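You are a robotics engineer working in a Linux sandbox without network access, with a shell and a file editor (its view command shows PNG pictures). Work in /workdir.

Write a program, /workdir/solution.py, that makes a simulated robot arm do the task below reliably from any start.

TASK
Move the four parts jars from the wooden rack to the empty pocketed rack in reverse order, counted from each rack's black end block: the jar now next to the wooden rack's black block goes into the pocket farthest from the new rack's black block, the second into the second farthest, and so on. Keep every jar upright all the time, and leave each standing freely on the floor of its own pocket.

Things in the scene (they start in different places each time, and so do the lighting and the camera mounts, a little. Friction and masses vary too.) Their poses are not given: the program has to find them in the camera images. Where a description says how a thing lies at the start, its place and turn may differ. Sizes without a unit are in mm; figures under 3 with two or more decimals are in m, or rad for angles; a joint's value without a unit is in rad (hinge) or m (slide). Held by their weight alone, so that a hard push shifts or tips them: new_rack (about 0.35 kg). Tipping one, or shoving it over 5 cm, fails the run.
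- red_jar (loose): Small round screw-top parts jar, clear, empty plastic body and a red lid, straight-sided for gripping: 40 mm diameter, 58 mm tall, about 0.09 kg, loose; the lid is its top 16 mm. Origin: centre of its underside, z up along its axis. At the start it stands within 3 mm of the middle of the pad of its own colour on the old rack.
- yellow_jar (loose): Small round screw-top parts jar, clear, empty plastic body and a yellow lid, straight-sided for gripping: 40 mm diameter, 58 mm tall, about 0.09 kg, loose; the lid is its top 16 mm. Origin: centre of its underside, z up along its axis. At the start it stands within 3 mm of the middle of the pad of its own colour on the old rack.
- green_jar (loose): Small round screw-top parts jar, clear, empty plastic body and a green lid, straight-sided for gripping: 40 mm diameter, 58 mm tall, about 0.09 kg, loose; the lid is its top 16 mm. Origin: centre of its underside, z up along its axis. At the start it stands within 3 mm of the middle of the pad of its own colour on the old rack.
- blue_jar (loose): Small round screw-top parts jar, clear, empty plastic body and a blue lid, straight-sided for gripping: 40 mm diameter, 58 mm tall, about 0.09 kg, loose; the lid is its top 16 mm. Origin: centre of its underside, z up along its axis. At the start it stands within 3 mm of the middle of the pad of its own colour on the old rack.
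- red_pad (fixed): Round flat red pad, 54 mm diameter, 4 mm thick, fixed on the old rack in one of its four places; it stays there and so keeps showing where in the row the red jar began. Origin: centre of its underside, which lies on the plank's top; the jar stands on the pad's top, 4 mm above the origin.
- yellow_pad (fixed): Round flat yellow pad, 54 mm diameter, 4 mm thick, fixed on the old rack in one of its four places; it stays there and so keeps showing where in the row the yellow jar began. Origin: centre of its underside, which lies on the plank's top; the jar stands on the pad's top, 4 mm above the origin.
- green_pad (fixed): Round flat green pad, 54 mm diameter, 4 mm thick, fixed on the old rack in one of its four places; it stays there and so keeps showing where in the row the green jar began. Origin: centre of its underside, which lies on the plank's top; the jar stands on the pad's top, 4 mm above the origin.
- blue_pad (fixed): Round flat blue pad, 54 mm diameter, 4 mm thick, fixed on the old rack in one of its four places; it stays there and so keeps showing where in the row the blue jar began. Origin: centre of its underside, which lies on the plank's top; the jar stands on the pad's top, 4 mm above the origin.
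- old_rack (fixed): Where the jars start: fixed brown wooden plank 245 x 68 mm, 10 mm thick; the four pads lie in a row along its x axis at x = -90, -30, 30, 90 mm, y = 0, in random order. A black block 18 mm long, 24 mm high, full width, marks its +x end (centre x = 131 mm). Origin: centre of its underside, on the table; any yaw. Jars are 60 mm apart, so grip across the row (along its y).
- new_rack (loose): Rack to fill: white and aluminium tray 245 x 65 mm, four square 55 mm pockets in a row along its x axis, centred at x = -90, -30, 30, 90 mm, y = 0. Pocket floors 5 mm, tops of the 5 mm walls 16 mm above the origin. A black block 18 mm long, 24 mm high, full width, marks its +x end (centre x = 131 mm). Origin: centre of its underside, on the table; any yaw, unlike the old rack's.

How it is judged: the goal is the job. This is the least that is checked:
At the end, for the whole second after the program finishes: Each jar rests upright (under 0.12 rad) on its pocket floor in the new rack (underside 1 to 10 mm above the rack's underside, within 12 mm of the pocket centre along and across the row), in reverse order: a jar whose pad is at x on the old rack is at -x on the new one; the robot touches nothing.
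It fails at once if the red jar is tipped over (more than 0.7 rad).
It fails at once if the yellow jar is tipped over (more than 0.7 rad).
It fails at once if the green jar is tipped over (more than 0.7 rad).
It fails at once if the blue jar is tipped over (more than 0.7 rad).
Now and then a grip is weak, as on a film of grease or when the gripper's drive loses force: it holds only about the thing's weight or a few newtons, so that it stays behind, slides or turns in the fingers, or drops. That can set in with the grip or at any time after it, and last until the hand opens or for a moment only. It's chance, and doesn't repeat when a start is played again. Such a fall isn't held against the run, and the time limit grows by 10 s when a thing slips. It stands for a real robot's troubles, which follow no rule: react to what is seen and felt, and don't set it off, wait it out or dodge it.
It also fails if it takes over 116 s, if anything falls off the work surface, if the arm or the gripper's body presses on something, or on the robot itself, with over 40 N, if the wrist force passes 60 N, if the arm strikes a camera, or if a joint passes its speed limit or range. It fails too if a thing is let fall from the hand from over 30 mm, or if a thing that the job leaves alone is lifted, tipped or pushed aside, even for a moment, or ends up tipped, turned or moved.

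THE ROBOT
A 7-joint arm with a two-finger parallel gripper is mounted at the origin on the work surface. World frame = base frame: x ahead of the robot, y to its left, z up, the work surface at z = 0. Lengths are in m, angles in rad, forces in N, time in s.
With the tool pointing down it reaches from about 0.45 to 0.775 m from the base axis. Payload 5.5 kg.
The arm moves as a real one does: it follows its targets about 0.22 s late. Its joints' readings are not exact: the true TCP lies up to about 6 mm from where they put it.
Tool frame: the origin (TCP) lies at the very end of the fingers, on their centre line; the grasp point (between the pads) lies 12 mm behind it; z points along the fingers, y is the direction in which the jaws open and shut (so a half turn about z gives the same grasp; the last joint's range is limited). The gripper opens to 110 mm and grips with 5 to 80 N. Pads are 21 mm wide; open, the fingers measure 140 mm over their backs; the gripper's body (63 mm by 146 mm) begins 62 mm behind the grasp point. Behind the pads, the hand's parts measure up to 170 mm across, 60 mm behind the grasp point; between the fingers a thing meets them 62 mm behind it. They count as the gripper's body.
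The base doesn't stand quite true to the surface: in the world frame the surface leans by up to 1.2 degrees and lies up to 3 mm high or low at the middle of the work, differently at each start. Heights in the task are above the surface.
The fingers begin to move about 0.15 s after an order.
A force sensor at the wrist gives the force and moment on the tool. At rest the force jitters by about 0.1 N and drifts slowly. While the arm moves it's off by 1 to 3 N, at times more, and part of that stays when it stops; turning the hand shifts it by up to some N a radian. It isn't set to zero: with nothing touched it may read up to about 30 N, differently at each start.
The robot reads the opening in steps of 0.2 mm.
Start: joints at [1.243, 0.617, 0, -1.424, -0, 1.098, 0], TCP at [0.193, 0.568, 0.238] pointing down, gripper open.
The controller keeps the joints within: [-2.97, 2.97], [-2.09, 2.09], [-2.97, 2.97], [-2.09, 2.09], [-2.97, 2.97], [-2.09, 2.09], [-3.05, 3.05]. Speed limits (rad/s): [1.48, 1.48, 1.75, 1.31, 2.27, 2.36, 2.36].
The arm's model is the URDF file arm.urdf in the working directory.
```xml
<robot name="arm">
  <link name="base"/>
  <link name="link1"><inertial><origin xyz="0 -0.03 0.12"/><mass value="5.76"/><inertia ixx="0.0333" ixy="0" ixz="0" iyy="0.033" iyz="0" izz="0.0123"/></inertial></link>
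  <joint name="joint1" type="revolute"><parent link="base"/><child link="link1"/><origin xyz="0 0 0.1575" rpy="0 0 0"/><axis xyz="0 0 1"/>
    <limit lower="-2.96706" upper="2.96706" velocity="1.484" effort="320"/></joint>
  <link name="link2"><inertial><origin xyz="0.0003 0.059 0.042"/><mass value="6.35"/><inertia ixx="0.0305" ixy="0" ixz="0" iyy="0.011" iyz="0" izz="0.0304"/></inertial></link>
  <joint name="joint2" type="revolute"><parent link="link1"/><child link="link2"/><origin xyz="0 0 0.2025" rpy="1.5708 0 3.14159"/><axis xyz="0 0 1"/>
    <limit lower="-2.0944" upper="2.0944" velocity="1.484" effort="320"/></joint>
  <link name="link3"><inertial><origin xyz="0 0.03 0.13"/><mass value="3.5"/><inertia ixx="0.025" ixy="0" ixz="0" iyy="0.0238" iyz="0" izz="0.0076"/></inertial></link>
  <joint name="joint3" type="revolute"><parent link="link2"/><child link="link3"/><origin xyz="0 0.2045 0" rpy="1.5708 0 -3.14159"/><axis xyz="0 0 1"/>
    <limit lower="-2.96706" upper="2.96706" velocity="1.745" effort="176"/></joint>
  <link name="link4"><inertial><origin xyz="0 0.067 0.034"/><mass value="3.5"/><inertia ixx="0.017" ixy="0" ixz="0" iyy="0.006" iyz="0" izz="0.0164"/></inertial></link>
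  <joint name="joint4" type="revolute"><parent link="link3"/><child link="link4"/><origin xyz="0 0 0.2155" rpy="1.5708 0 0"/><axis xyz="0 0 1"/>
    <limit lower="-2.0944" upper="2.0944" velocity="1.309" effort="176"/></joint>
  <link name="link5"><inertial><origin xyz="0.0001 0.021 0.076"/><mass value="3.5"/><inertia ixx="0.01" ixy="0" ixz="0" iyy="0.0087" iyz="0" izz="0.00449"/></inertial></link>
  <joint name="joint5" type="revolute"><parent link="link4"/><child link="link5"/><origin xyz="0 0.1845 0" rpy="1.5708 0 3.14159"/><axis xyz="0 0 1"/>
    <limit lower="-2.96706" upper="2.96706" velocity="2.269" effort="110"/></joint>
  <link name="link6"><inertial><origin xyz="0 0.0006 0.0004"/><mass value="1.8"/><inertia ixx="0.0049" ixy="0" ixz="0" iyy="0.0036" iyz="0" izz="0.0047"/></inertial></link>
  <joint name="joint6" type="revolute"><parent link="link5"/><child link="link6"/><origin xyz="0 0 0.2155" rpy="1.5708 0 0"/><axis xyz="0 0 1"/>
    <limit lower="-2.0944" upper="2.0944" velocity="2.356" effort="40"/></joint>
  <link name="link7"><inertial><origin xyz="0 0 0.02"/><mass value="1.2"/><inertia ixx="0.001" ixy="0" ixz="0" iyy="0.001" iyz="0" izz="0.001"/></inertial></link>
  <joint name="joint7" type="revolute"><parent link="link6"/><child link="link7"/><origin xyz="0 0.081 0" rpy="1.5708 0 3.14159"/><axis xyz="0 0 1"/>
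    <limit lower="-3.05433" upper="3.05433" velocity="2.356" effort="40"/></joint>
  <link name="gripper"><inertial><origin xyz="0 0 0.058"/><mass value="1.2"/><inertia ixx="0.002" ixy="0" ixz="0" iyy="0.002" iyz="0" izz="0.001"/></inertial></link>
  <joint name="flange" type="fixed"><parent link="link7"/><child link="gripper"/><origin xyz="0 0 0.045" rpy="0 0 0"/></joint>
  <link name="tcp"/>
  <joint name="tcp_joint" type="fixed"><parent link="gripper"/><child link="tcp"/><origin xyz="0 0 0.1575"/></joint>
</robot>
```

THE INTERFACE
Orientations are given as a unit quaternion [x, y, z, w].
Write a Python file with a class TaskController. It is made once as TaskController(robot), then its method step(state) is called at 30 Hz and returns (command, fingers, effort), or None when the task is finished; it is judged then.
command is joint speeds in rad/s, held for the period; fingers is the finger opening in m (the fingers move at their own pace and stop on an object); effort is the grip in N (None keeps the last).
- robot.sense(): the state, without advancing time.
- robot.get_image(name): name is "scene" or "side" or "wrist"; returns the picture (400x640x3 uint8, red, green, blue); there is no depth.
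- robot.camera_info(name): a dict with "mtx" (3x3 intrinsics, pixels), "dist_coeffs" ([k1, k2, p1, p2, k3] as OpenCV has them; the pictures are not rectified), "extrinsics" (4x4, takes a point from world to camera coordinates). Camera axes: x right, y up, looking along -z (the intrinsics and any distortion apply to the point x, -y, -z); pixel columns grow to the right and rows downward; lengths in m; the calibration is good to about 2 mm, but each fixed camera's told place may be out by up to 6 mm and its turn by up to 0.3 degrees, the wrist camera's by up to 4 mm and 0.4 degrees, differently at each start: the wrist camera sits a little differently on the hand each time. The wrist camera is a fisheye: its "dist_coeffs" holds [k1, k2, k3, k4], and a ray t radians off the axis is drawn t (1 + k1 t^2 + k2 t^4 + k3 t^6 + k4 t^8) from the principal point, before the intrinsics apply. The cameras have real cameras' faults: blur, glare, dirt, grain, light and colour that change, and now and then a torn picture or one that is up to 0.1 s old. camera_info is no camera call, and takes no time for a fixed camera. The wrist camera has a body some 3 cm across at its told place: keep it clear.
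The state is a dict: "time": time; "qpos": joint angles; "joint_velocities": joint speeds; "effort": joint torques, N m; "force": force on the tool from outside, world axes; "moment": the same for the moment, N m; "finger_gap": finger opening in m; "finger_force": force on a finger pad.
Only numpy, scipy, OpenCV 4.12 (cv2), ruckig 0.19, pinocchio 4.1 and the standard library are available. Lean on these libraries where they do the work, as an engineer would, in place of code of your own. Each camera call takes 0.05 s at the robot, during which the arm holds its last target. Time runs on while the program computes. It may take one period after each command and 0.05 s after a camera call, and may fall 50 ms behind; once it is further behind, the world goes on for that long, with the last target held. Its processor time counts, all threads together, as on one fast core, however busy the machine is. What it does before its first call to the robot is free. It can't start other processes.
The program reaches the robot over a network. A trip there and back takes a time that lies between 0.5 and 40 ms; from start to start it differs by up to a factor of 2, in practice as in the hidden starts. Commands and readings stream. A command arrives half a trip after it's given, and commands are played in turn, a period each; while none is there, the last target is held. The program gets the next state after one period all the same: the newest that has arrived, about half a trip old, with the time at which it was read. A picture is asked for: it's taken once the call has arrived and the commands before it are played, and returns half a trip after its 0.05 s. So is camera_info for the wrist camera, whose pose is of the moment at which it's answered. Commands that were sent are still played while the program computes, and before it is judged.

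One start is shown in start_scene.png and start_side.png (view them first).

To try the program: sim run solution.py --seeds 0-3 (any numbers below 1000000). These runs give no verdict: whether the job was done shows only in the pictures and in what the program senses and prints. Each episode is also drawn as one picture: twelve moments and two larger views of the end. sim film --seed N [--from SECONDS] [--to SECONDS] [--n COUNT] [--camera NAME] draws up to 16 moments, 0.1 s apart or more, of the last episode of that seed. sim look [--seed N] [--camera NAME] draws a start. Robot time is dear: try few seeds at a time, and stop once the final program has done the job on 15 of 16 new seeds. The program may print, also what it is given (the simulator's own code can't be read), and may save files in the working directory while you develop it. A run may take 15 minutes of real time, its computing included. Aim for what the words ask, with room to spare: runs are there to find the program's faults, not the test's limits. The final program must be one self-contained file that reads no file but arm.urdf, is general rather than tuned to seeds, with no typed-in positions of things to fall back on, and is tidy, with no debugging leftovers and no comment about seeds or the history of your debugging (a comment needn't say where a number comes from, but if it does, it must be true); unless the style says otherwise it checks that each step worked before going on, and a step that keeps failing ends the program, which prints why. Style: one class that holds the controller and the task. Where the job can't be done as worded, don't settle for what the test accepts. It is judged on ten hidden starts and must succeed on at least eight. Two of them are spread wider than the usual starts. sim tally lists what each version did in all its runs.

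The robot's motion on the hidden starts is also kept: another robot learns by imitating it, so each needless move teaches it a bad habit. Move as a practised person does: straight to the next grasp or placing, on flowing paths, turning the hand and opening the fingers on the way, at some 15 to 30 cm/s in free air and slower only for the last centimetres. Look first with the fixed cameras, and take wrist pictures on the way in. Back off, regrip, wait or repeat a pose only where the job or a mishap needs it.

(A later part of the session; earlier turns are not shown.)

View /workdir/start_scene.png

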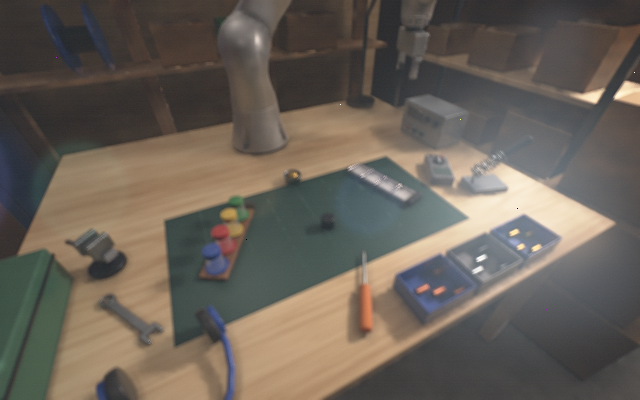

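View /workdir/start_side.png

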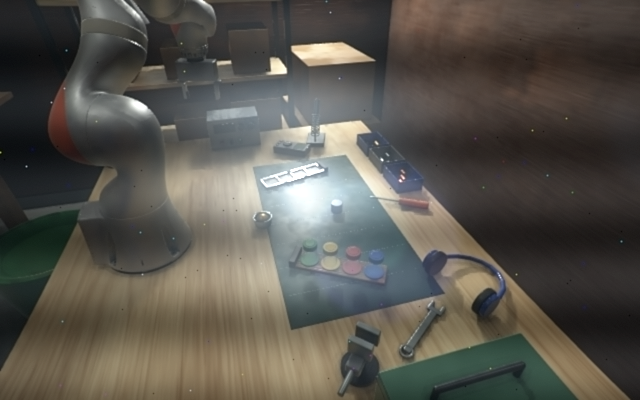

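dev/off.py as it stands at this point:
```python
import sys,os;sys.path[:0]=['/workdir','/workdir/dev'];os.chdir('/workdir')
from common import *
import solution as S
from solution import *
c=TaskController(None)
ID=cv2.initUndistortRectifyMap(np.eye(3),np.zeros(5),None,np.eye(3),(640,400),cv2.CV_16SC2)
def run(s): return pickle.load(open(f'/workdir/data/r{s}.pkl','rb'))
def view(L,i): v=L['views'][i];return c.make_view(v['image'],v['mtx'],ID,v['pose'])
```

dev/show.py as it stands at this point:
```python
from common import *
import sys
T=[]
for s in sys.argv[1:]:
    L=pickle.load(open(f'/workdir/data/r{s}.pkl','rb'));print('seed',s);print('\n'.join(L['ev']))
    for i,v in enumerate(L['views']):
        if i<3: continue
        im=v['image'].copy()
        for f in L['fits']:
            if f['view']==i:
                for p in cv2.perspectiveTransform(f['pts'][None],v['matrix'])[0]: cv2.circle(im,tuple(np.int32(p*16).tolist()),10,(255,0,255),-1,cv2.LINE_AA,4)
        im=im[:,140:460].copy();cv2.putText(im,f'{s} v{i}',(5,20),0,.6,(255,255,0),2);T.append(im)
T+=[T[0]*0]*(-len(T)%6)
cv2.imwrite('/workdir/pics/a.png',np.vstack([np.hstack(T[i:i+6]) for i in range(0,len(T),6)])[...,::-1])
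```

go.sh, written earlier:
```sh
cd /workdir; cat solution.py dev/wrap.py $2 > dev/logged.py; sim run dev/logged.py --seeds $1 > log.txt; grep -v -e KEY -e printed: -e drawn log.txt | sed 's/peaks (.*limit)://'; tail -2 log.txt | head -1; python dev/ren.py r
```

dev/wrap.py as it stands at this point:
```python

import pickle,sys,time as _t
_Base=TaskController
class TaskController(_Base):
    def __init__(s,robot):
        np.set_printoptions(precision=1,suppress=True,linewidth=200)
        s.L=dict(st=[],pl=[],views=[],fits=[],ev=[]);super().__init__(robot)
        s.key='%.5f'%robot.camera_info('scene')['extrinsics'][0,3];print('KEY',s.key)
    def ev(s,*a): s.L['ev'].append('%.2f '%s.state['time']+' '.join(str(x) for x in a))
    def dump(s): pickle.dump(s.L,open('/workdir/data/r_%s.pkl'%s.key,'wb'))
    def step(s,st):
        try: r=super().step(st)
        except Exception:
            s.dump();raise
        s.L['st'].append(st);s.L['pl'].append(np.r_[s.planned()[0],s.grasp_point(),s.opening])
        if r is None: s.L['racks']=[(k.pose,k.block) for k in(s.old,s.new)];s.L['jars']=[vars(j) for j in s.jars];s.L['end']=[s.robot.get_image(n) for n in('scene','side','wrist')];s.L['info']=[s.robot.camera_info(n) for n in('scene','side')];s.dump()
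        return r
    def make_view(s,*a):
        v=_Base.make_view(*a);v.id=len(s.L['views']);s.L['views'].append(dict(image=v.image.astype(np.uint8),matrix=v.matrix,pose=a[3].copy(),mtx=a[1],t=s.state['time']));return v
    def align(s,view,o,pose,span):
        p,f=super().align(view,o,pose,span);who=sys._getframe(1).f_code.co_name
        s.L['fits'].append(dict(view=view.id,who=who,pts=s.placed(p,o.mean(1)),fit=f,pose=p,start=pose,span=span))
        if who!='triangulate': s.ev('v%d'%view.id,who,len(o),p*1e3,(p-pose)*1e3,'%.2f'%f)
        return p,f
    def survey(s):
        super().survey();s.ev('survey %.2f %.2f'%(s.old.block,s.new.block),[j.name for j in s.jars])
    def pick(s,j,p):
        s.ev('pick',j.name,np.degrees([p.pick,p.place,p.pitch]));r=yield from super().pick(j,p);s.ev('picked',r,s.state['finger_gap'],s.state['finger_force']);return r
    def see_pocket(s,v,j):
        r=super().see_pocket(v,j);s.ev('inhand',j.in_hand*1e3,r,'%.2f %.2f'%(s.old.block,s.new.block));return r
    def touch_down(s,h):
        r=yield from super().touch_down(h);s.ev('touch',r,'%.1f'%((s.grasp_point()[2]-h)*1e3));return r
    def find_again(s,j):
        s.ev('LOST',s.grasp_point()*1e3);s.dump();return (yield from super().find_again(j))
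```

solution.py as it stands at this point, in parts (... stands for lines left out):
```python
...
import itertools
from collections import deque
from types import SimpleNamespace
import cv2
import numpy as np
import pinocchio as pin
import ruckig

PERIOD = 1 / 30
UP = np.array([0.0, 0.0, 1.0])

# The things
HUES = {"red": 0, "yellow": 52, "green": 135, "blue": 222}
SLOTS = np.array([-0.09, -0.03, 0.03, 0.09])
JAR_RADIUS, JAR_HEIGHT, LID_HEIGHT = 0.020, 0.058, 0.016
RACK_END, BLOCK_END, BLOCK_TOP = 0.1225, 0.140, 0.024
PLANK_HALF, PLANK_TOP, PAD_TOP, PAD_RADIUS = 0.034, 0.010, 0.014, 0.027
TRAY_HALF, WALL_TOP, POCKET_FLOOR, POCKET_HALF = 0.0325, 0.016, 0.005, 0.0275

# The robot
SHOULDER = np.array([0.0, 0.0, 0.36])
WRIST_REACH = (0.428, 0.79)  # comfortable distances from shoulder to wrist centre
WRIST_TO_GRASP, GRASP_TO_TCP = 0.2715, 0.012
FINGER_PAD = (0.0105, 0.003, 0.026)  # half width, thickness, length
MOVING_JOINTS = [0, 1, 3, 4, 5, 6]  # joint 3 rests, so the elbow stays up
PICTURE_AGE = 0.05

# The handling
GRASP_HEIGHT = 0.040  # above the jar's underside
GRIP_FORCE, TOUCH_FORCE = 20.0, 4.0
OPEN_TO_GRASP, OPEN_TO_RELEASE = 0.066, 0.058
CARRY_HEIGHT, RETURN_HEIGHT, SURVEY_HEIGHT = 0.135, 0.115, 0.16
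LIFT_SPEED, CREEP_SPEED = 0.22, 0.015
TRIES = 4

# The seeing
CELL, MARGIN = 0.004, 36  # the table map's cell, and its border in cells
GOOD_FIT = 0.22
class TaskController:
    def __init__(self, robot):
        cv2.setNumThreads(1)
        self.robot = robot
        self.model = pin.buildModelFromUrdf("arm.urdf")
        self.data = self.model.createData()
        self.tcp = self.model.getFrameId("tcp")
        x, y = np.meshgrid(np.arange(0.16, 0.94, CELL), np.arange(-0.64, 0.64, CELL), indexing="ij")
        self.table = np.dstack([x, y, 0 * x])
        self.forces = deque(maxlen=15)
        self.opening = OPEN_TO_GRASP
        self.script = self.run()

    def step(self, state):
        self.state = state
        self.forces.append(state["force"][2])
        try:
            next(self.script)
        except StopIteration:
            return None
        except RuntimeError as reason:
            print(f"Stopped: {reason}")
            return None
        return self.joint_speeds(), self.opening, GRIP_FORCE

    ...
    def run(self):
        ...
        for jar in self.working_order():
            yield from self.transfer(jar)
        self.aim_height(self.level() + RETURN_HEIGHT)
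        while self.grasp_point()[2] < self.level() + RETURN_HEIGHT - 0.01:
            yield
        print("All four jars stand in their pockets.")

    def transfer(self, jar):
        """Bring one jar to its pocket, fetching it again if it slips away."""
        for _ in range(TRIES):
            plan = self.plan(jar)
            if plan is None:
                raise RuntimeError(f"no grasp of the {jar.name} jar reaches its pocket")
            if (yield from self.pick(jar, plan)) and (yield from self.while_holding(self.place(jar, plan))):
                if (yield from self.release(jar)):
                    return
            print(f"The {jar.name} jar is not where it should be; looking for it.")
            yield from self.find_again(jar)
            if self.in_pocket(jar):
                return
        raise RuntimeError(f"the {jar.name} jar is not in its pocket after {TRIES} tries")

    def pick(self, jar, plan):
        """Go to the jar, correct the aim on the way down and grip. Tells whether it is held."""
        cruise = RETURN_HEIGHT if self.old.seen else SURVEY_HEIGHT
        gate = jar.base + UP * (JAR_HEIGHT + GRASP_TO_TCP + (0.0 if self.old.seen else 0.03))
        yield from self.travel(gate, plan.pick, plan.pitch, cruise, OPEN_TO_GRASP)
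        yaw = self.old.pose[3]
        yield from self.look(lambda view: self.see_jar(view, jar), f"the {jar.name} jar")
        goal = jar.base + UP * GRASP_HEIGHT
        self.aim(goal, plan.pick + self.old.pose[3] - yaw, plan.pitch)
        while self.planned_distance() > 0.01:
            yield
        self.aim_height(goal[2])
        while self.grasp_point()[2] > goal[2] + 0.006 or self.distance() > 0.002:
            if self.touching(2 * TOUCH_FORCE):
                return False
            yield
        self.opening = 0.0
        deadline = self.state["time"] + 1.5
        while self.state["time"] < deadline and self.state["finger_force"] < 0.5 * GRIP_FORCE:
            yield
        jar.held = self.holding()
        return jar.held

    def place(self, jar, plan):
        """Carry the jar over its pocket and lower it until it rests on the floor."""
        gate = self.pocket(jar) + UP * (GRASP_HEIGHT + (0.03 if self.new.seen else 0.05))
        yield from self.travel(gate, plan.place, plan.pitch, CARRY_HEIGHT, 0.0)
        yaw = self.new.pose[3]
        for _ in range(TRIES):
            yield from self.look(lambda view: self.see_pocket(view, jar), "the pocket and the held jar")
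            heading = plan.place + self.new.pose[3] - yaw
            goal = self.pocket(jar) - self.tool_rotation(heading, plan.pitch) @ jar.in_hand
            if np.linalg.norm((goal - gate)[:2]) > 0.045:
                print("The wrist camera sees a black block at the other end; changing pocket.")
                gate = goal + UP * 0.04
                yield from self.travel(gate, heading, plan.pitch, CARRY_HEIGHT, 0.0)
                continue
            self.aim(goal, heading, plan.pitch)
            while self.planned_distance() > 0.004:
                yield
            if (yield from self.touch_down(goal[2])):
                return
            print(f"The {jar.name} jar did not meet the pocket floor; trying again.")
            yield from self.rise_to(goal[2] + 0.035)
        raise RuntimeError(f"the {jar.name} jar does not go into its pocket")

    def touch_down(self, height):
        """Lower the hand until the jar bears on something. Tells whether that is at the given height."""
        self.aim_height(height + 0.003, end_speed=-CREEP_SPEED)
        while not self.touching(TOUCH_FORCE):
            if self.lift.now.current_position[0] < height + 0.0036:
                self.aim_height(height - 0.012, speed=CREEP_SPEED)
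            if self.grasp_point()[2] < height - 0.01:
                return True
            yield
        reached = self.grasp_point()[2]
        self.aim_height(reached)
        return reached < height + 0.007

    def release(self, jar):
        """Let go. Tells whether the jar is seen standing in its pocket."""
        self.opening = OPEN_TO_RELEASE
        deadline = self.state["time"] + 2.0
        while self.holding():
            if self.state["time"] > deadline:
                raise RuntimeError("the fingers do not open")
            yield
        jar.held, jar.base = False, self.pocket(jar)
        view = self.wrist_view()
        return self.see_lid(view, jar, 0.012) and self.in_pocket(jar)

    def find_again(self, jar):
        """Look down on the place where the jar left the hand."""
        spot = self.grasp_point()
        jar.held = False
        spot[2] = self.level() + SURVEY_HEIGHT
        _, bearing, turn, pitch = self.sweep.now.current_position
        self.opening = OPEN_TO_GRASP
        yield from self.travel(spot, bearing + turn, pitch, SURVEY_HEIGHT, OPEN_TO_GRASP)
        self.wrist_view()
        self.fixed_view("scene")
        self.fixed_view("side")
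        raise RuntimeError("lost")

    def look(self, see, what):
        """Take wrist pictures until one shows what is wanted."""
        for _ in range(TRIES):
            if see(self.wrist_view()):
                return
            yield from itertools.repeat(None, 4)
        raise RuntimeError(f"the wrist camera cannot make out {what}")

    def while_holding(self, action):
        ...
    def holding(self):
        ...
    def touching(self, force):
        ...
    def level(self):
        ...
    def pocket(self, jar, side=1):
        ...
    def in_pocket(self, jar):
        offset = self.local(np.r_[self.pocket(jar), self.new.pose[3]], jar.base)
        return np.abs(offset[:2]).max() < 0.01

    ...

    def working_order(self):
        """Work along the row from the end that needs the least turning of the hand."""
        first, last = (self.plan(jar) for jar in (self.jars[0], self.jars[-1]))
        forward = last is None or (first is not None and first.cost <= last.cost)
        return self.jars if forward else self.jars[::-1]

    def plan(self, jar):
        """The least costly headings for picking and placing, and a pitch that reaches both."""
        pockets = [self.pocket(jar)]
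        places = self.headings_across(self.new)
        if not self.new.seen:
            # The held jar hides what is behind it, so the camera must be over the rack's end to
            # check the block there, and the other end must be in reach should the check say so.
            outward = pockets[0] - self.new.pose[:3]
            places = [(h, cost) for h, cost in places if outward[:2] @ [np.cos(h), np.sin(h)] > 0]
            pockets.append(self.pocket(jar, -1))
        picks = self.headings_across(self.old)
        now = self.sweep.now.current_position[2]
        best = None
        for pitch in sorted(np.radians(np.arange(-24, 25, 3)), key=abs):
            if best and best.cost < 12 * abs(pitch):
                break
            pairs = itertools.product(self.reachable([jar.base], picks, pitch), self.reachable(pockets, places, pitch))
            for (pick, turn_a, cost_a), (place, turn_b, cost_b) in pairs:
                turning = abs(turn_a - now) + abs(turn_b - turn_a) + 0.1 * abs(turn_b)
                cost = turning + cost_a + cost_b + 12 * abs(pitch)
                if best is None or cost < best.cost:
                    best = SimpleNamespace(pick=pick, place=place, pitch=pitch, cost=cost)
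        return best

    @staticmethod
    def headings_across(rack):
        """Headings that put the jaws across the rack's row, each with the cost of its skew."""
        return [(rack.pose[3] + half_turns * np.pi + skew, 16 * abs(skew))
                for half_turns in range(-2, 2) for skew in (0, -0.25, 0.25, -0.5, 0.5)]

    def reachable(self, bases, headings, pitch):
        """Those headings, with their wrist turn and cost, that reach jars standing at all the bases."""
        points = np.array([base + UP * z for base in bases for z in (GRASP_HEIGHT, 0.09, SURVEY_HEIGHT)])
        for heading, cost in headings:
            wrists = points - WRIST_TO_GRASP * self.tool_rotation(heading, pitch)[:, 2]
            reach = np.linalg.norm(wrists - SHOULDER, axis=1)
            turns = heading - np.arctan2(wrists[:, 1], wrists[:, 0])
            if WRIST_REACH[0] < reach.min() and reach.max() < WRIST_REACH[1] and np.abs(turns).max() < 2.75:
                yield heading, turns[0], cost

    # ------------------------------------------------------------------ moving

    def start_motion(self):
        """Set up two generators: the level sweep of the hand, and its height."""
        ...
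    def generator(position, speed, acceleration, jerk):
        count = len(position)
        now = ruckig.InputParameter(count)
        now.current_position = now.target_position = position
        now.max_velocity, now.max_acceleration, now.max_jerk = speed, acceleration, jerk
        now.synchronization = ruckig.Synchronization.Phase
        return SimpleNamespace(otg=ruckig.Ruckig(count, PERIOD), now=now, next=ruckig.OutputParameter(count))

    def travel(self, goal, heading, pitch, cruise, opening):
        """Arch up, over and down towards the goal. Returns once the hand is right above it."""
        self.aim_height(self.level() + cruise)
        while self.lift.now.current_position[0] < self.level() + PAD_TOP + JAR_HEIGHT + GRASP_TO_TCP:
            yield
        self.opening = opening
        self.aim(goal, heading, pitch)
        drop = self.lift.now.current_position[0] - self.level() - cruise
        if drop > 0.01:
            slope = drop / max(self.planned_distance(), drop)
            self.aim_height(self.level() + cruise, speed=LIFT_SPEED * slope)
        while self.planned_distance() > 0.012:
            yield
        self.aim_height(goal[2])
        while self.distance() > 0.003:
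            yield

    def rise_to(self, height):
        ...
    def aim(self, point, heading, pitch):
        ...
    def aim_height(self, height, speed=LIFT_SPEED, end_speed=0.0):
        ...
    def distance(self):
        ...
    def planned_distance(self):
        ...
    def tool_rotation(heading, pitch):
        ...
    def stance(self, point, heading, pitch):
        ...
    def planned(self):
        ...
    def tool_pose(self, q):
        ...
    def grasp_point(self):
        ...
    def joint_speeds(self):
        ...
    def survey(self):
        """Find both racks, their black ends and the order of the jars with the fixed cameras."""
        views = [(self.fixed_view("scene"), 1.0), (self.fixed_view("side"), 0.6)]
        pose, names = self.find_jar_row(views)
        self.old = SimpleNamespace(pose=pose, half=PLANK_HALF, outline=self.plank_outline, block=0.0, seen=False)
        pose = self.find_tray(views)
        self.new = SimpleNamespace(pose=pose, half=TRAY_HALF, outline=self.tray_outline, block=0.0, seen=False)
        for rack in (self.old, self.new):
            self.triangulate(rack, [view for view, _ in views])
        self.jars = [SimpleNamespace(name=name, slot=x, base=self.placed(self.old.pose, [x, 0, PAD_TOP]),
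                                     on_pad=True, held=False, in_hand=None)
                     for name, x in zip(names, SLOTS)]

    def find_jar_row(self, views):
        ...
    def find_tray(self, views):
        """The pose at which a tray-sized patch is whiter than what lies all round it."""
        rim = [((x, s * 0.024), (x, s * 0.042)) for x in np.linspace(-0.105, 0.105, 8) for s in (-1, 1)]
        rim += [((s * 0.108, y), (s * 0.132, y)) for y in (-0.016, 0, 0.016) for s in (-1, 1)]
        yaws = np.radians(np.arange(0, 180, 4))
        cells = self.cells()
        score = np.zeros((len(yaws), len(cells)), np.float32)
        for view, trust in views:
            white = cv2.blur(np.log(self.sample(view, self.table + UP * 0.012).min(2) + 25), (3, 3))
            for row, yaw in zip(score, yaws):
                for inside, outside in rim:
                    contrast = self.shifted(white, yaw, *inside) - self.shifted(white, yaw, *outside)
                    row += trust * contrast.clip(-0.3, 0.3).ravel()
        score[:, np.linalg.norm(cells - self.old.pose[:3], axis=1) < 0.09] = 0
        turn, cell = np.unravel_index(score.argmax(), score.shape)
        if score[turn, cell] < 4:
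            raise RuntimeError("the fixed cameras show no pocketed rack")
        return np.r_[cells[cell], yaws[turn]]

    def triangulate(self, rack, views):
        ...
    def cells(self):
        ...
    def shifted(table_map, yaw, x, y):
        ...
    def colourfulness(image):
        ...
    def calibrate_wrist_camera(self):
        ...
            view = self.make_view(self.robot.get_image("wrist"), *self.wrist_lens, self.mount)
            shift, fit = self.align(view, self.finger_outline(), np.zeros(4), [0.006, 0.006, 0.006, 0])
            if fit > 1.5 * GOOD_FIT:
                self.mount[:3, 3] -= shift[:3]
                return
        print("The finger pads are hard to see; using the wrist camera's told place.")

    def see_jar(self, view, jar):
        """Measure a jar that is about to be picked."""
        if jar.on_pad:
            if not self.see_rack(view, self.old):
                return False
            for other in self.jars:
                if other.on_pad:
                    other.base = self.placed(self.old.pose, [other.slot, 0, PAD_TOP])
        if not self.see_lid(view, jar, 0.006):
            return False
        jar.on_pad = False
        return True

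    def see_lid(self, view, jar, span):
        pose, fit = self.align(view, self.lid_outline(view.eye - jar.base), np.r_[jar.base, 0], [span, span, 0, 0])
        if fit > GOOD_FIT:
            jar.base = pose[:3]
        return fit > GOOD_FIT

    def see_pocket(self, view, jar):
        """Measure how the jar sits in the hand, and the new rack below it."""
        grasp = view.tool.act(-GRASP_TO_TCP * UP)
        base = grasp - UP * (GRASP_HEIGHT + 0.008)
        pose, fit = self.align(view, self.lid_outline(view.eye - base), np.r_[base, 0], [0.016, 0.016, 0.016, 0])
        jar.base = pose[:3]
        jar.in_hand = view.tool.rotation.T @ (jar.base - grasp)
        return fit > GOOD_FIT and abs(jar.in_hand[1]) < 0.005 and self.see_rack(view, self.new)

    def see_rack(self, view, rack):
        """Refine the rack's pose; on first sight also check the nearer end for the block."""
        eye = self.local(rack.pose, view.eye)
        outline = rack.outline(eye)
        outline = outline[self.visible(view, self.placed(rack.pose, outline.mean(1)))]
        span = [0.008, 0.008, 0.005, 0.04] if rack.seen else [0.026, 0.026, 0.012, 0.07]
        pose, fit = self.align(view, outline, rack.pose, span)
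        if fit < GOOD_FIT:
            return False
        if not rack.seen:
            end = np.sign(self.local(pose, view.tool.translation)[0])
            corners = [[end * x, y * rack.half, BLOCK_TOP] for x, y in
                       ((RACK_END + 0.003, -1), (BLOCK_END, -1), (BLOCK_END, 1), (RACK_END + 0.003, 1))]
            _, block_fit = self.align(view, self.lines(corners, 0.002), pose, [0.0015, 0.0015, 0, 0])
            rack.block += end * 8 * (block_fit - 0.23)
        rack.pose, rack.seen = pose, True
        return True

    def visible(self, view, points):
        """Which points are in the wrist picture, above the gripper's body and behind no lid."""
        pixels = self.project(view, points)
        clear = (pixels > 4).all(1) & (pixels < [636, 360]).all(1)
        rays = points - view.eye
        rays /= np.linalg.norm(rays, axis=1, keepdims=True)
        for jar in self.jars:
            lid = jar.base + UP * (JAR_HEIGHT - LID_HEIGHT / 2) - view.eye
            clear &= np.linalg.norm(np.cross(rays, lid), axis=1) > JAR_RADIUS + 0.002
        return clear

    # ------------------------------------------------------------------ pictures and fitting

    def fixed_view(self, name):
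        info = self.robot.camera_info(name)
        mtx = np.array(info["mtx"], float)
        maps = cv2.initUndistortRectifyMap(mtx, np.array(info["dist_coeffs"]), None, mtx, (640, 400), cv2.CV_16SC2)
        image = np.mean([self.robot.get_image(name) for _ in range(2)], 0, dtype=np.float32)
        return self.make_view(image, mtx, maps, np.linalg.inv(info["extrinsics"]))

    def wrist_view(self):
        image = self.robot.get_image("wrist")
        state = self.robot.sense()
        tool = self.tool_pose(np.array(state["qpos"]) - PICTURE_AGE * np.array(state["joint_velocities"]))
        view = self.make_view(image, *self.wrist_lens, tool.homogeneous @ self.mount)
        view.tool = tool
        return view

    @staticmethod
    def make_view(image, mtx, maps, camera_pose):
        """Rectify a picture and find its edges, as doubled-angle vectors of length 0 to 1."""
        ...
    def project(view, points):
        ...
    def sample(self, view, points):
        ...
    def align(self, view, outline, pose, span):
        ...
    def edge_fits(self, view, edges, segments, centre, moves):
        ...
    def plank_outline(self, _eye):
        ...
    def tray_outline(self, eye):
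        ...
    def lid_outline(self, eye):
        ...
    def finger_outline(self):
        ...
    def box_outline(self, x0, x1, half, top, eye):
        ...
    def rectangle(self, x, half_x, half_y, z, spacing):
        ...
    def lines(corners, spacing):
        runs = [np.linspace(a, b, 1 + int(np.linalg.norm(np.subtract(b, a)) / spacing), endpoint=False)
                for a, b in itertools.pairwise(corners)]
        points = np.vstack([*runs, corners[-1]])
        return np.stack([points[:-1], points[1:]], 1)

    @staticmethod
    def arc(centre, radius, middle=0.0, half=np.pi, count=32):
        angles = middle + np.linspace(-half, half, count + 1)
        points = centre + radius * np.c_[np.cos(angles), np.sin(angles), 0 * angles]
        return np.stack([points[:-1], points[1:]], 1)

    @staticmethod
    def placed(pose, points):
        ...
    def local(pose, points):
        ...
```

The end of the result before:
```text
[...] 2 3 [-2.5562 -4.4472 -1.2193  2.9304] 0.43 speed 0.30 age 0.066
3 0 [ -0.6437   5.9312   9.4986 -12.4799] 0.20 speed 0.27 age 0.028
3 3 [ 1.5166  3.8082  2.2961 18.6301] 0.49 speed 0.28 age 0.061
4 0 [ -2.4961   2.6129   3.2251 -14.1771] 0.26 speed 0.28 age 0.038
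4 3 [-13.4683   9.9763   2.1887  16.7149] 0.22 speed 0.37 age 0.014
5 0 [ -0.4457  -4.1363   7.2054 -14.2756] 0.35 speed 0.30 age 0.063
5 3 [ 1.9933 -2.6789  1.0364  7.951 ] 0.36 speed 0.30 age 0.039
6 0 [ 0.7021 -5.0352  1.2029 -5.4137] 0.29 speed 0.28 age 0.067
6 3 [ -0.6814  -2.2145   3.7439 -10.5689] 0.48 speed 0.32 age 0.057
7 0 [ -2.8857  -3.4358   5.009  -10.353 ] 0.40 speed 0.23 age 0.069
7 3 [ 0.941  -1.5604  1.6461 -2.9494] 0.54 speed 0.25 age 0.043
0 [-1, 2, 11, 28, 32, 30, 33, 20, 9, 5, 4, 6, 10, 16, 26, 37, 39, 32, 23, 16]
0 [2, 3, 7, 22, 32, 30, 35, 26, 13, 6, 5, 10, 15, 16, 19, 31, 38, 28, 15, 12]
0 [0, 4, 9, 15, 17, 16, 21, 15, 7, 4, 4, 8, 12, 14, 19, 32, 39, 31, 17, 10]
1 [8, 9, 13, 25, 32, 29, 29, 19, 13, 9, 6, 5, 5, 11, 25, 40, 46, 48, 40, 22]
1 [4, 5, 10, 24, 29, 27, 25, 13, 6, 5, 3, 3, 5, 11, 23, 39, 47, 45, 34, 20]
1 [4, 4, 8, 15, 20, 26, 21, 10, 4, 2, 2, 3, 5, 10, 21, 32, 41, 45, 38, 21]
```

```bash
cd /workdir; cat > dev/ed.py <<'E'
import re
class Ed:
    def __init__(s): s.t=open('/workdir/solution.py').read()
    def rep(s,a,b):
        assert s.t.count(a)==1,(s.t.count(a),a);s.t=s.t.replace(a,b)
    def fn(s,name,new):
        m=re.search(r'(    @staticmethod\n)?    def %s\(.*?\n(?=\n    (def|@|#)|\Z)'%name,s.t,re.S);assert m,name
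        s.t=s.t[:m.start()]+(new.strip('\n')+'\n' if new else '')+s.t[m.end()+(0 if new else 1):]
    def save(s): open('/workdir/solution.py','w').write(s.t)
E
cd dev; python - <<'E'
from ed import *
e=Ed()
e.rep("JAR_RADIUS, JAR_HEIGHT, LID_HEIGHT = 0.020, 0.058, 0.016","JAR_RADIUS, JAR_HEIGHT, LID_HEIGHT, LID_RING = 0.020, 0.058, 0.016, 0.0143")
e.rep("GRIP_FORCE, TOUCH_FORCE = 20.0, 4.0","FIRM_GRIP, LIGHT_GRIP, TOUCH_FORCE = 15.0, 5.0, 4.0")
e.rep("        self.opening = OPEN_TO_GRASP\n        self.script","        self.opening, self.grip = OPEN_TO_GRASP, FIRM_GRIP\n        self.script")
e.rep("self.opening, GRIP_FORCE","self.opening, self.grip")
e.fn('transfer','''
    def transfer(self, jar):
        """Bring one jar to its pocket, fetching it again if it slips away."""
        for _ in range(TRIES):
            if (yield from self.pick(jar)) and (yield from self.while_holding(self.place(jar))):
                if (yield from self.release(jar)):
                    return
            print(f"The {jar.name} jar is not where it should be; looking for it.")
            yield from self.find_again(jar)
            if self.in_pocket(jar):
                return
        raise RuntimeError(f"the {jar.name} jar is not in its pocket after {TRIES} tries")
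''')
e.fn('pick','''
    def pick(self, jar):
        """Go to the jar, correct the aim on the way down and grip. Tells whether it is held."""
        plan = self.plan(jar)
        if plan is None:
            raise RuntimeError(f"no grasp of the {jar.name} jar reaches its pocket")
        skew = plan.heading - self.old.pose[3]

        def target():
            return jar.base + jar.axis * GRASP_HEIGHT, self.old.pose[3] + skew, plan.pitch

        above, cruise = (0.03, RETURN_HEIGHT) if self.old.seen else (0.06, SURVEY_HEIGHT)
        yield from self.travel(*target(), above, cruise, OPEN_TO_GRASP)
        yield from self.home_in(self.old, lambda view: self.see_jar(view, jar), target, f"the {jar.name} jar")
        self.aim_height(self.goal[2])
        while self.grasp_point()[2] > self.goal[2] + 0.003 or self.distance() > 0.002:
            if self.touching(2 * TOUCH_FORCE):
                return False
            yield
        self.opening, self.grip = 0.0, FIRM_GRIP
        deadline = self.state["time"] + 1.0
        while self.state["time"] < deadline and not (self.holding() and self.state["finger_force"] > 0.2):
            yield
        jar.held = (self.planned()[1].T @ (jar.base - self.goal), plan.pitch)
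        jar.on_pad = False
        return self.holding()
''')
e.fn('place','''
    def place(self, jar):
        """Carry the jar over its pocket and lower it until it rests on the floor."""
        _, _, turn, pitch = self.sweep.now.current_position
        ways = [(cost + abs(way - turn), heading) for heading, way, cost in self.placings(jar, pitch, slack=0.008)]
        if not ways:
            raise RuntimeError(f"the {jar.name} jar's pocket is out of reach")
        skew = min(ways)[1] - self.new.pose[3]

        def target():
            heading, (base, upright) = self.new.pose[3] + skew, jar.held
            return self.pocket(jar) - self.tool_rotation(heading, upright) @ base, heading, upright

        yield from self.travel(*target(), 0.035 if self.new.seen else 0.05, CARRY_HEIGHT, 0.0)
        for _ in range(TRIES):
            yield from self.home_in(self.new, lambda view: self.see_pocket(view, jar), target, "jar and pocket")
            if (yield from self.touch_down(self.goal[2])):
                return
            print(f"The {jar.name} jar met something above the pocket floor; trying again.")
            self.grip = FIRM_GRIP
            yield from self.rise_to(self.goal[2] + 0.05)
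        raise RuntimeError(f"the {jar.name} jar does not go into its pocket")
''')
e.fn('touch_down','''
    def touch_down(self, height):
        """Lower the hand until the jar bears on something. Tells whether that is at the given height.

        The grip is eased for the last centimetre, so that the fingers slide rather than press.
        """
        self.aim_height(height + 0.002, end_speed=-CREEP_SPEED)
        while not self.touching(TOUCH_FORCE) and self.grasp_point()[2] > height - 0.008:
            if self.lift.now.current_position[0] < height + 0.003:
                self.aim_height(height - 0.01, speed=CREEP_SPEED)
                self.grip = LIGHT_GRIP
            yield
        reached = self.grasp_point()[2]
        self.aim_height(reached)
        return reached < height + 0.007
''')
e.rep('''        jar.held, jar.base = False, self.pocket(jar)
        view = self.wrist_view()
        return self.see_lid(view, jar, 0.012) and self.in_pocket(jar)''','''        jar.base, jar.axis = self.pocket(jar), UP
        return any(self.see_lid(self.wrist_view(), jar, 0.01, 0.004) and self.in_pocket(jar) for _ in range(2))''')
e.fn('find_again','''
    def find_again(self, jar):
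        """Look down on the place where the jar left the hand until it is seen at rest."""
        _, bearing, turn, pitch = self.sweep.now.current_position
        spot = np.r_[self.grasp_point()[:2], self.level() + CARRY_HEIGHT]
        jar.on_pad = False
        yield from self.travel(spot, bearing + turn, pitch, 0.0, CARRY_HEIGHT, OPEN_TO_GRASP)
        while self.distance() > 0.004:
            yield
        for _ in range(2 * TRIES):
            before = jar.base
            if self.search(self.wrist_view(), jar) and np.linalg.norm(jar.base - before) < 0.008:
                return
            yield from itertools.repeat(None, 3)
        raise RuntimeError(f"the {jar.name} jar is lost from sight")
''')
e.fn('look','''
    def home_in(self, rack, see, target, what):
        """Take wrist pictures on the way in and re-aim, until one bears out the estimate before it.

        `see` tells how far a picture moved the estimate, or None if it shows nothing of use.
        """
        for _ in range(3 * TRIES):
            while self.distance() > (0.003 if rack.seen else 0.015):
                yield
            change = see(self.wrist_view())
            if change is not None:
                self.aim(*target())
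                if change < 0.004 and self.planned_distance() < 0.008:
                    return
            yield from itertools.repeat(None, 3)
        raise RuntimeError(f"the wrist camera cannot make out {what}")
''')
e.rep("        return np.abs(offset[:2]).max() < 0.01","        return np.abs(offset).max() < 0.01 and jar.axis[2] > 0.99")
e.fn('plan','''
    def plan(self, jar):
        """The least costly heading for picking the jar, with a pitch that also reaches its pocket."""
        now = self.sweep.now.current_position[2]
        picks = self.headings_across(self.old) if jar.on_pad else self.free_headings(jar)
        best = None
        for pitch in sorted(np.radians(np.arange(-27, 28, 3)), key=abs):
            if best and best.cost < 12 * abs(pitch):
                break
            pairs = itertools.product(self.reachable([jar.base], picks, pitch), self.placings(jar, pitch))
            for (heading, turn_a, cost_a), (_, turn_b, cost_b) in pairs:
                cost = abs(turn_a - now) + abs(turn_b - turn_a) + cost_a + cost_b + 12 * abs(pitch)
                if best is None or cost < best.cost:
                    best = SimpleNamespace(heading=heading, pitch=pitch, cost=cost)
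        return best

    def placings(self, jar, pitch, slack=0.0):
        """The ways to reach the jar's pocket with a given pitch."""
        pockets = [self.pocket(jar)]
        headings = self.headings_across(self.new)
        if not self.new.seen:
            # The held jar hides what is behind it, so the camera should be over the rack's end to
            # check for the block there, and the other end must be in reach in case of a surprise.
            x, y, _ = pockets[0] - self.new.pose[:3]
            headings = [(h, cost + 6 * (x * np.cos(h) + y * np.sin(h) < 0)) for h, cost in headings]
            pockets.append(self.pocket(jar, -1))
        return self.reachable(pockets, headings, pitch, slack)

    def free_headings(self, jar):
        """Headings for a jar that has strayed, costing more the nearer a finger comes to other things."""
        others = np.array([other.base[:2] for other in self.jars if other is not jar])
        headings = []
        for heading in self.old.pose[3] + np.radians(np.arange(-360, 181, 15)):
            jaw = np.array([-np.sin(heading), np.cos(heading), 0])
            fingers = jar.base + np.outer([-0.05, -0.04, 0.04, 0.05], jaw)
            room = np.linalg.norm(fingers[:, None, :2] - others, axis=2).min()
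            headings.append((heading, 200 * max(0.06 - room, 0)))
        return headings
''')
e.rep("def reachable(self, bases, headings, pitch):","def reachable(self, bases, headings, pitch, slack=0.0):")
e.rep('''            if WRIST_REACH[0] < reach.min() and reach.max() < WRIST_REACH[1] and np.abs(turns).max() < 2.75:
                yield heading, turns[0], cost''','''            spare = min(reach.min() - WRIST_REACH[0], WRIST_REACH[1] - reach.max())
            if spare > -slack and np.abs(turns).max() < 2.75:
                yield heading, turns[0], cost + 0.1 * abs(turns[0])''')
e.rep("on_pad=True, held=False, in_hand=None)","axis=UP, on_pad=True, held=None)")
e.fn('see_jar','''
    def see_jar(self, view, jar):
        """Measure a jar that is about to be picked."""
        if not jar.on_pad:
            before = jar.base
            return np.linalg.norm(jar.base - before) if self.see_lid(view, jar, 0.01, 0.003) else None
        change = self.see_rack(view, self.old)
        for other in self.jars:
            if other.on_pad:
                other.base = self.placed(self.old.pose, [other.slot, 0, PAD_TOP])
        self.see_lid(view, jar, 0.005, 0)  # where glare hides the lid, its pad is near enough
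        return change
''')
e.fn('see_lid','''
    def see_lid(self, view, jar, across, along):
        """Refine a jar's place by its lid. Tells whether the lid was found."""
        fit, base = self.fit_jar(view, jar.base + jar.axis * JAR_HEIGHT, jar.axis, across, along)
        if fit > GOOD_FIT:
            jar.base = base
        return fit > GOOD_FIT

    def fit_jar(self, view, top, axis, across, along):
        """The fit and base of a jar whose top lies near a point, across and along the line of sight."""
        pose, fit = self.align(view, self.lid_outline(view.eye - top, axis), np.r_[top, 0], [across, across, along, 0])
        return fit, pose[:3] - axis * JAR_HEIGHT
''')
e.fn('see_pocket','''
    def see_pocket(self, view, jar):
        """Measure how the jar has settled, slid or turned in the fingers, and the new rack below it."""
        grasp, rotation = view.tool.act(-GRASP_TO_TCP * UP), view.tool.rotation
        pitch = np.arctan2(rotation[2, 0], -rotation[2, 2])

        def leaning(lean, top, across, along):
            axis = pin.exp3(lean * rotation[:, 1]) @ UP
            fit, base = self.fit_jar(view, top, axis, across, along)
            return SimpleNamespace(fit=fit - 0.03 * bool(lean), base=base, top=base + axis * JAR_HEIGHT, lean=lean)

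        best = leaning(0, grasp + UP * (JAR_HEIGHT - GRASP_HEIGHT - 0.008), 0.02, 0.02)
        for turn in (0.1, -0.1):
            while (other := leaning(best.lean + turn, best.top, 0.003, 0.006)).fit > best.fit:
                best = other
        if best.fit < GOOD_FIT or abs((best.base - grasp) @ rotation[:, 1]) > 0.006:
            return None
        jar.base, jar.held = best.base, (rotation.T @ (best.base - grasp), pitch - best.lean)
        return self.see_rack(view, self.new)
''')
e.fn('see_rack','''
    def see_rack(self, view, rack):
        """Refine the rack's pose. Tells how far that moves the part of it under the hand."""
        outline = rack.outline(self.local(rack.pose, view.eye))
        outline = outline[self.visible(view, self.placed(rack.pose, outline.mean(1)))]
        span = [0.01, 0.01, 0.006, 0.04] if rack.seen else [0.026, 0.026, 0.012, 0.07]
        pose, fit = self.align(view, outline, rack.pose, span)
        if fit < GOOD_FIT:
            return None
        under = self.local(pose, view.tool.translation) * [1, 0, 0]
        if not rack.settled:
            self.see_block(view, rack, pose, np.sign(under[0]))
        change = np.linalg.norm(self.placed(pose, under) - self.placed(rack.pose, under)) if rack.seen else np.inf
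        rack.pose, rack.seen = pose, True
        return change

    def see_block(self, view, rack, pose, end):
        """Add what the picture says about a black block at one end of the rack."""
        corners = [[end * x, y * rack.half, BLOCK_TOP] for x, y in
                   ((RACK_END + 0.003, -1), (BLOCK_END, -1), (BLOCK_END, 1), (RACK_END + 0.003, 1))]
        outline = self.lines(corners, 0.002)
        if self.visible(view, self.placed(pose, outline.mean(1))).mean() > 0.8:
            rack.block += end * 8 * (self.align(view, outline, pose, [0.001, 0.001, 0, 0])[1] - 0.23)

    def search(self, view, jar):
        """Find a jar anywhere in the picture, upright or not. Tells whether it was found."""
        colour = cv2.GaussianBlur(self.colourfulness(view.image)[..., list(HUES).index(jar.name)], (0, 0), 12)
        peaks = np.argwhere((colour == cv2.dilate(colour, np.ones((41, 41)))) & (colour > 0.5 * colour.max()))
        pad = self.project(view, self.placed(self.old.pose, [jar.slot, 0, PAD_TOP]))
        axes = [UP] + [pin.rpy.rpyToMatrix(0.0, lean, way) @ UP
                       for lean in (0.25, 0.5) for way in np.radians(np.arange(0, 360, 30))]
        found = []
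        for row, column in sorted(peaks, key=lambda peak: -colour[tuple(peak)])[:3]:
            ray = np.linalg.solve(view.matrix[:, :3], [column, row, 1])
            top = view.eye + ray * (self.level() + JAR_HEIGHT + 0.006 - view.eye[2]) / ray[2]
            for axis in axes:
                fit, base = self.fit_jar(view, top, axis, 0.028, 0.01)
                if np.linalg.norm(self.project(view, base + axis * JAR_HEIGHT) - pad) > 12:
                    found.append((fit - 0.03 * (axis[2] < 1), base, axis))
        fit, base, axis = max(found, key=lambda entry: entry[0], default=(0, None, None))
        if fit > GOOD_FIT:
            jar.base, jar.axis = base, axis
        return fit > GOOD_FIT
''')
e.fn('lid_outline','''
    def lid_outline(self, eye, axis):
        """The rim and ring on a lid's top and the near half of its lower rim, about the top's centre."""
        side = np.cross(axis, eye)
        side /= np.linalg.norm(side)
        parts = [self.arc(0, JAR_RADIUS, count=40), self.arc(0, LID_RING, count=14),
                 self.arc(-UP * LID_HEIGHT, JAR_RADIUS, 1.3, 20)]
        return np.vstack(parts) @ [np.cross(side, axis), side, axis]
''')
e.rep("middle=0.0, half","half");e.rep("middle + np.linspace","np.linspace")
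e.t=e.t.replace("block=0.0, seen=False)","block=0.0, seen=False,\n                                   settled=False)")
e.rep('''        self.aim_height(self.goal[2])
        while self.grasp_point()[2] > self.goal''','''        self.old.settled = True
        self.aim_height(self.goal[2])
        while self.grasp_point()[2] > self.goal''')
e.rep('''"jar and pocket")
''','''"jar and pocket")
            self.new.settled = True
''')
e.rep('''def travel(self, goal, heading, pitch, cruise, opening):
        """Arch up, over and down towards the goal. Returns once the hand is right above it."""''','''def travel(self, goal, heading, pitch, above, cruise, opening):
        """Arch up and over to the goal. Returns as the hand starts down to a height above it."""''')
e.rep('''        self.aim_height(goal[2])
        while self.distance() > 0.003:
            yield
''','''        self.aim_height(goal[2] + above)
''')
e.save()
w=open('wrap.py').read()
a=w.index("    def pick(");b=w.index("    def touch_down")
w=w[:a]+'''    def pick(s,j):
        s.ev('pick',j.name);r=yield from super().pick(j);s.ev('picked',r,np.degrees(s.sweep.now.current_position[2:]),'%.4f %.1f'%(s.state['finger_gap'],s.state['finger_force']));return r
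    def see_pocket(s,v,j):
        r=super().see_pocket(v,j);s.ev('inhand',j.held[0]*1e3,'%.2f'%(j.held[1]-s.sweep.now.current_position[3]),r and round(r*1e3,1),'%.2f %.2f'%(s.old.block,s.new.block));return r
    def fit_jar(s,v,*a):
        f,b=super().fit_jar(v,*a);who=sys._getframe(1).f_code.co_name;s.L['fits'][-1]['who']=who
        if who=='see_lid' or(who=='leaning' and a[2]>.01): s.ev('v%d'%v.id,who,b*1e3,(b+a[1]*.058-a[0])*1e3,'%.2f'%f)
        else: s.L['fits'].pop()
        return f,b
    def search(s,v,j):
        r=super().search(v,j);s.ev('v%d search'%v.id,r,j.base*1e3,j.axis*100);s.L.setdefault('search',[]).append((v.id,j.name,j.slot,s.old.pose,s.new.pose));s.dump();return r
'''+w[b:]
w=w.replace("who!='triangulate'","who not in('triangulate','fit_jar')")
open('wrap.py','w').write(w)
E
cd ..; python - <<'E'
import sys;sys.path.insert(0,'dev')
from off import *
R=c.tool_rotation(.7,.2);print(np.arctan2(R[2,0],-R[2,2]), np.allclose(pin.exp3(.1*R[:,1])@R,c.tool_rotation(.7,.3)))
E
bash dev/go.sh 2-5; python dev/show.py 2 3
```

```text
0.20000000000000007 True
seed 2: ran (32.6 s, 0.13 s of it while the program computed)
   {'wrist_N': 10.06, 'joint_speed': 0.57}
    All four jars stand in their pockets.
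seed 3: ran (33.17 s, 0.22 s of it while the program computed)
   {'wrist_N': 10.81, 'joint_speed': 0.34}
    All four jars stand in their pockets.
seed 4: ran (30.88 s, 0.19 s of it while the program computed)
   {'wrist_N': 10.7, 'joint_speed': 0.61}
    All four jars stand in their pockets.
seed 5: ran (39.22 s, 1.02 s of it while the program computed)
   {'wrist_N': 9.12, 'joint_speed': 0.63}
    The green jar is not where it should be; looking for it.
    All four jars stand in their pockets.
4 run
seed 5 drawn, picture: /workdir/pics/film_44_5.png
seed 2
0.00 v0 calibrate_wrist_camera 168 [ 4.1 -1.7 -0.2  0. ] [ 4.1 -1.7 -0.2  0. ] 0.60
0.00 survey -0.58 -0.38 ['yellow', 'blue', 'red', 'green']
0.00 pick yellow
2.88 v3 see_rack 107 [562.5 182.5   1.  551.5] [ -1.7 -10.7  -3.4 -67.1] 0.64
2.88 v3 see_block 51 [561.2 182.9   1.  551.5] [-1.2  0.4  0.   0. ] 0.27
2.88 v3 see_lid [486.8 133.9  15. ] [ 1.  -1.4  0. ] 0.46
3.41 v4 see_rack 98 [562.3 184.4  -0.3 554.4] [-0.2  1.9 -1.3  2.8] 0.68
3.41 v4 see_block 51 [562.5 183.9  -0.3 554.4] [ 0.2 -0.5 -0.   0. ] 0.32
3.41 v4 see_lid [486.5 135.5  13.7] [ 0.8 -1.6  0. ] 0.51
4.61 picked True [16.2  0. ] 0.0397 15.0
6.51 v5 leaning [ 684.5 -132.3   94.1] [-0.2  0.4  8. ] 0.45
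6.51 v5 see_rack 123 [ 598.9 -181.4   -1.   328.7] [ -4.7  -7.9  -2.4 -23.6] 0.54
6.51 v5 see_block 49 [ 599.3 -181.1   -1.   328.7] [0.4 0.3 0.  0. ] 0.09
6.51 inhand [ 0.1  0.4 40. ] -0.00 inf -1.60 -1.52
7.08 v6 leaning [ 684.8 -150.5   57.8] [-0.1  0.2  7.6] 0.44
7.08 v6 see_rack 94 [ 598.2 -179.3   -2.1  321.4] [-0.6  2.2 -1.1 -7.3] 0.59
7.08 v6 see_block 49 [ 597.3 -178.7   -2.1  321.4] [-0.9  0.6  0.   0. ] 0.07
7.08 inhand [ 0.1  0.2 40.4] 0.00 2.0 -1.60 -2.83
8.27 touch True -1.1
8.47 v7 see_lid [ 683.6 -150.8    1.8] [-0.   0.  -1.1] 0.38
8.47 pick blue
10.72 v8 see_rack 129 [561.6 185.6   2.3 559.8] [-0.6  1.2  2.6  5.4] 0.65
10.72 v8 see_lid [534.2 168.8  16.3] [-2.1 -0.8  0. ] 0.44
11.75 picked True [14.5 -0. ] 0.0397 15.0
13.95 v9 leaning [ 624.8 -167.6   75.9] [-2.1 -0.3  4.1] 0.47
13.95 v9 see_rack 169 [ 598.8 -181.    -2.4  332.2] [ 0.5 -1.8 -0.3 10.8] 0.59
13.95 inhand [ 2.1  0.4 43.9] -0.00 1.5 -1.60 -2.83
15.11 touch True -3.1
15.31 v10 see_lid [ 627.3 -171.6   -0.3] [ 0.1 -0.3 -2.9] 0.45
15.31 pick red
17.73 v11 see_rack 126 [561.4 186.5   2.3 561. ] [-0.2  0.8  0.   1.2] 0.67
17.73 v11 see_lid [586.8 201.3  16.3] [-0.1 -1.1  0. ] 0.44
18.83 picked True [13.2 -0. ] 0.0397 15.0
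21.20 v12 leaning [ 569.4 -189.    75.7] [-2.  -0.1  5.2] 0.45
21.20 v12 see_rack 175 [ 598.8 -181.4   -4.1  325.5] [ 0.  -0.4 -1.7 -6.7] 0.58
21.20 inhand [ 1.9  0.6 42.8] -0.00 1.7 -1.60 -2.83
22.57 touch True -6.7
22.77 v13 see_lid [ 570.9 -191.7    0.1] [ 0.6 -0.7 -0.7] 0.41
22.77 pick green
25.37 v14 see_rack 96 [561.1 187.1   2.8 561. ] [-0.3  0.7  0.5  0. ] 0.64
25.37 v14 see_lid [635.8 234.7  16.8] [-1.5 -0.3  0. ] 0.45
26.40 picked True [11.9  0. ] 0.0397 15.0
28.93 v15 leaning [ 512.2 -208.9   74.7] [-3.  -0.2  3.7] 0.38
28.93 v15 see_rack 163 [ 598.8 -181.9   -5.   327.1] [-0.  -0.5 -0.8  1.6] 0.62
28.93 inhand [ 2.9  0.8 44.3] -0.00 1.0 -1.60 -2.83
30.07 touch True -3.3
30.27 v16 see_lid [ 514.6 -211.1   -1.1] [ 1.1 -0.3 -1.1] 0.41
seed 3
0.00 v0 calibrate_wrist_camera 168 [ 0.8 -1.3 -2.5  0. ] [ 0.8 -1.3 -2.5  0. ] 0.62
0.00 survey 0.57 -0.47 ['red', 'blue', 'yellow', 'green']
0.00 pick green
3.64 v3 see_rack 118 [541.5 -91.5   0.2 492.6] [ -6.9  -3.   -0.  -13.8] 0.62
3.64 v3 see_block 51 [541.1 -90.8   0.2 492.6] [-0.3  0.7  0.   0. ] 0.36
3.64 v3 see_lid [619.1 -48.9  14.2] [-1.6  0.1  0. ] 0.44
4.17 v4 see_rack 93 [542.4 -90.8  -0.6 499.2] [ 0.9  0.8 -0.8  6.5] 0.62
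4.17 v4 see_block 51 [541.7 -90.   -0.6 499.2] [-0.7  0.8  0.   0. ] 0.37
4.17 v4 see_lid [619.7 -47.6  13.4] [-1.7  0.1  0. ] 0.46
5.38 picked True [33.  0.] 0.0397 15.0
7.51 v5 leaning [571.5 337.   91.7] [-0.8 -0.7  5.5] 0.47
7.51 v5 see_rack 109 [518.3 268.7   2.  995.4] [ -3.5  -1.2   0.6 -37.7] 0.54
7.51 v5 see_block 49 [519.2 268.4   2.  995.4] [ 0.9 -0.2  0.   0. ] 0.02
7.51 inhand [ 1.1  0.3 42.5] -0.00 inf 2.72 -2.16
7.72 v6 leaning [567.7 345.   78.7] [-0.9 -0.8  5.5] 0.47
7.72 v6 see_rack 98 [517.6 267.9   0.3 984.1] [ -0.7  -0.8  -1.7 -11.4] 0.54
7.72 v6 see_block 49 [518.5 267.4   0.3 984.1] [ 0.9 -0.5  0.   0. ] 0.06
7.72 inhand [ 1.1  0.4 42.5] -0.00 2.2 2.72 -3.55
8.86 touch True -1.9
9.06 v7 see_lid [567.4 343.2   3.6] [-0.   0.4 -1.7] 0.41
9.06 pick yellow
11.58 v8 see_rack 140 [543.5 -90.8  -1.1 496.9] [ 1.1 -0.  -0.5 -2.2] 0.67
11.58 v8 see_lid [569.4 -78.4  12.9] [-0.5 -1.8  0. ] 0.41
12.68 picked True [36.3  0. ] 0.0397 15.0
15.01 v9 leaning [534.5 289.8  75.6] [-0.8 -1.   5.5] 0.46
15.01 v9 see_rack 159 [518.5 267.3   0.3 988.3] [ 0.9 -0.6  0.   4.2] 0.57
15.01 inhand [ 1.3  0.1 42.5] -0.00 1.0 2.72 -3.55
16.10 touch True -2.2
16.30 v10 see_lid [534.6 292.3   2.3] [-0.4 -0.  -3.1] 0.39
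16.30 pick blue
18.89 v11 see_rack 144 [543.8 -91.3  -3.3 496.9] [ 0.3 -0.5 -2.2  0. ] 0.69
18.89 v11 see_lid [ 517.4 -106.3   10.7] [-0.  -0.7  0. ] 0.37
19.96 picked True [40.1 -0. ] 0.0397 15.0
22.32 v12 leaning [502.2 239.6  75.1] [-0.7 -0.9  6.2] 0.41
22.32 v12 see_rack 157 [518.7 267.1  -2.8 988.3] [ 0.2 -0.2 -3.2  0. ] 0.54
22.32 inhand [ 1.2  0.1 41.8] -0.00 3.2 2.72 -3.55
23.32 touch True -0.4
23.52 v13 see_lid [501.5 241.9   0.7] [-0.7 -0.2 -1.5] 0.39
23.52 pick red
26.16 v14 see_rack 114 [543.9 -91.7  -4.7 496.9] [ 0.1 -0.4 -1.4  0. ] 0.70
26.16 v14 see_lid [ 463.  -134.3    9.3] [-1.8  0.4  0. ] 0.43
27.26 picked True [44.6 -0. ] 0.0397 15.0
29.62 v15 leaning [469.4 189.1  71.9] [-0.8 -0.7  6.2] 0.43
29.62 v15 see_rack 150 [518.9 266.9  -3.7 989.9] [ 0.2 -0.2 -0.8  1.6] 0.55
29.62 inhand [ 1.   0.3 41.8] -0.00 0.9 2.72 -3.55
30.66 touch True -0.5
30.86 v16 see_lid [469.5 191.9   0.8] [-0.   0.2 -0.5] 0.42
```

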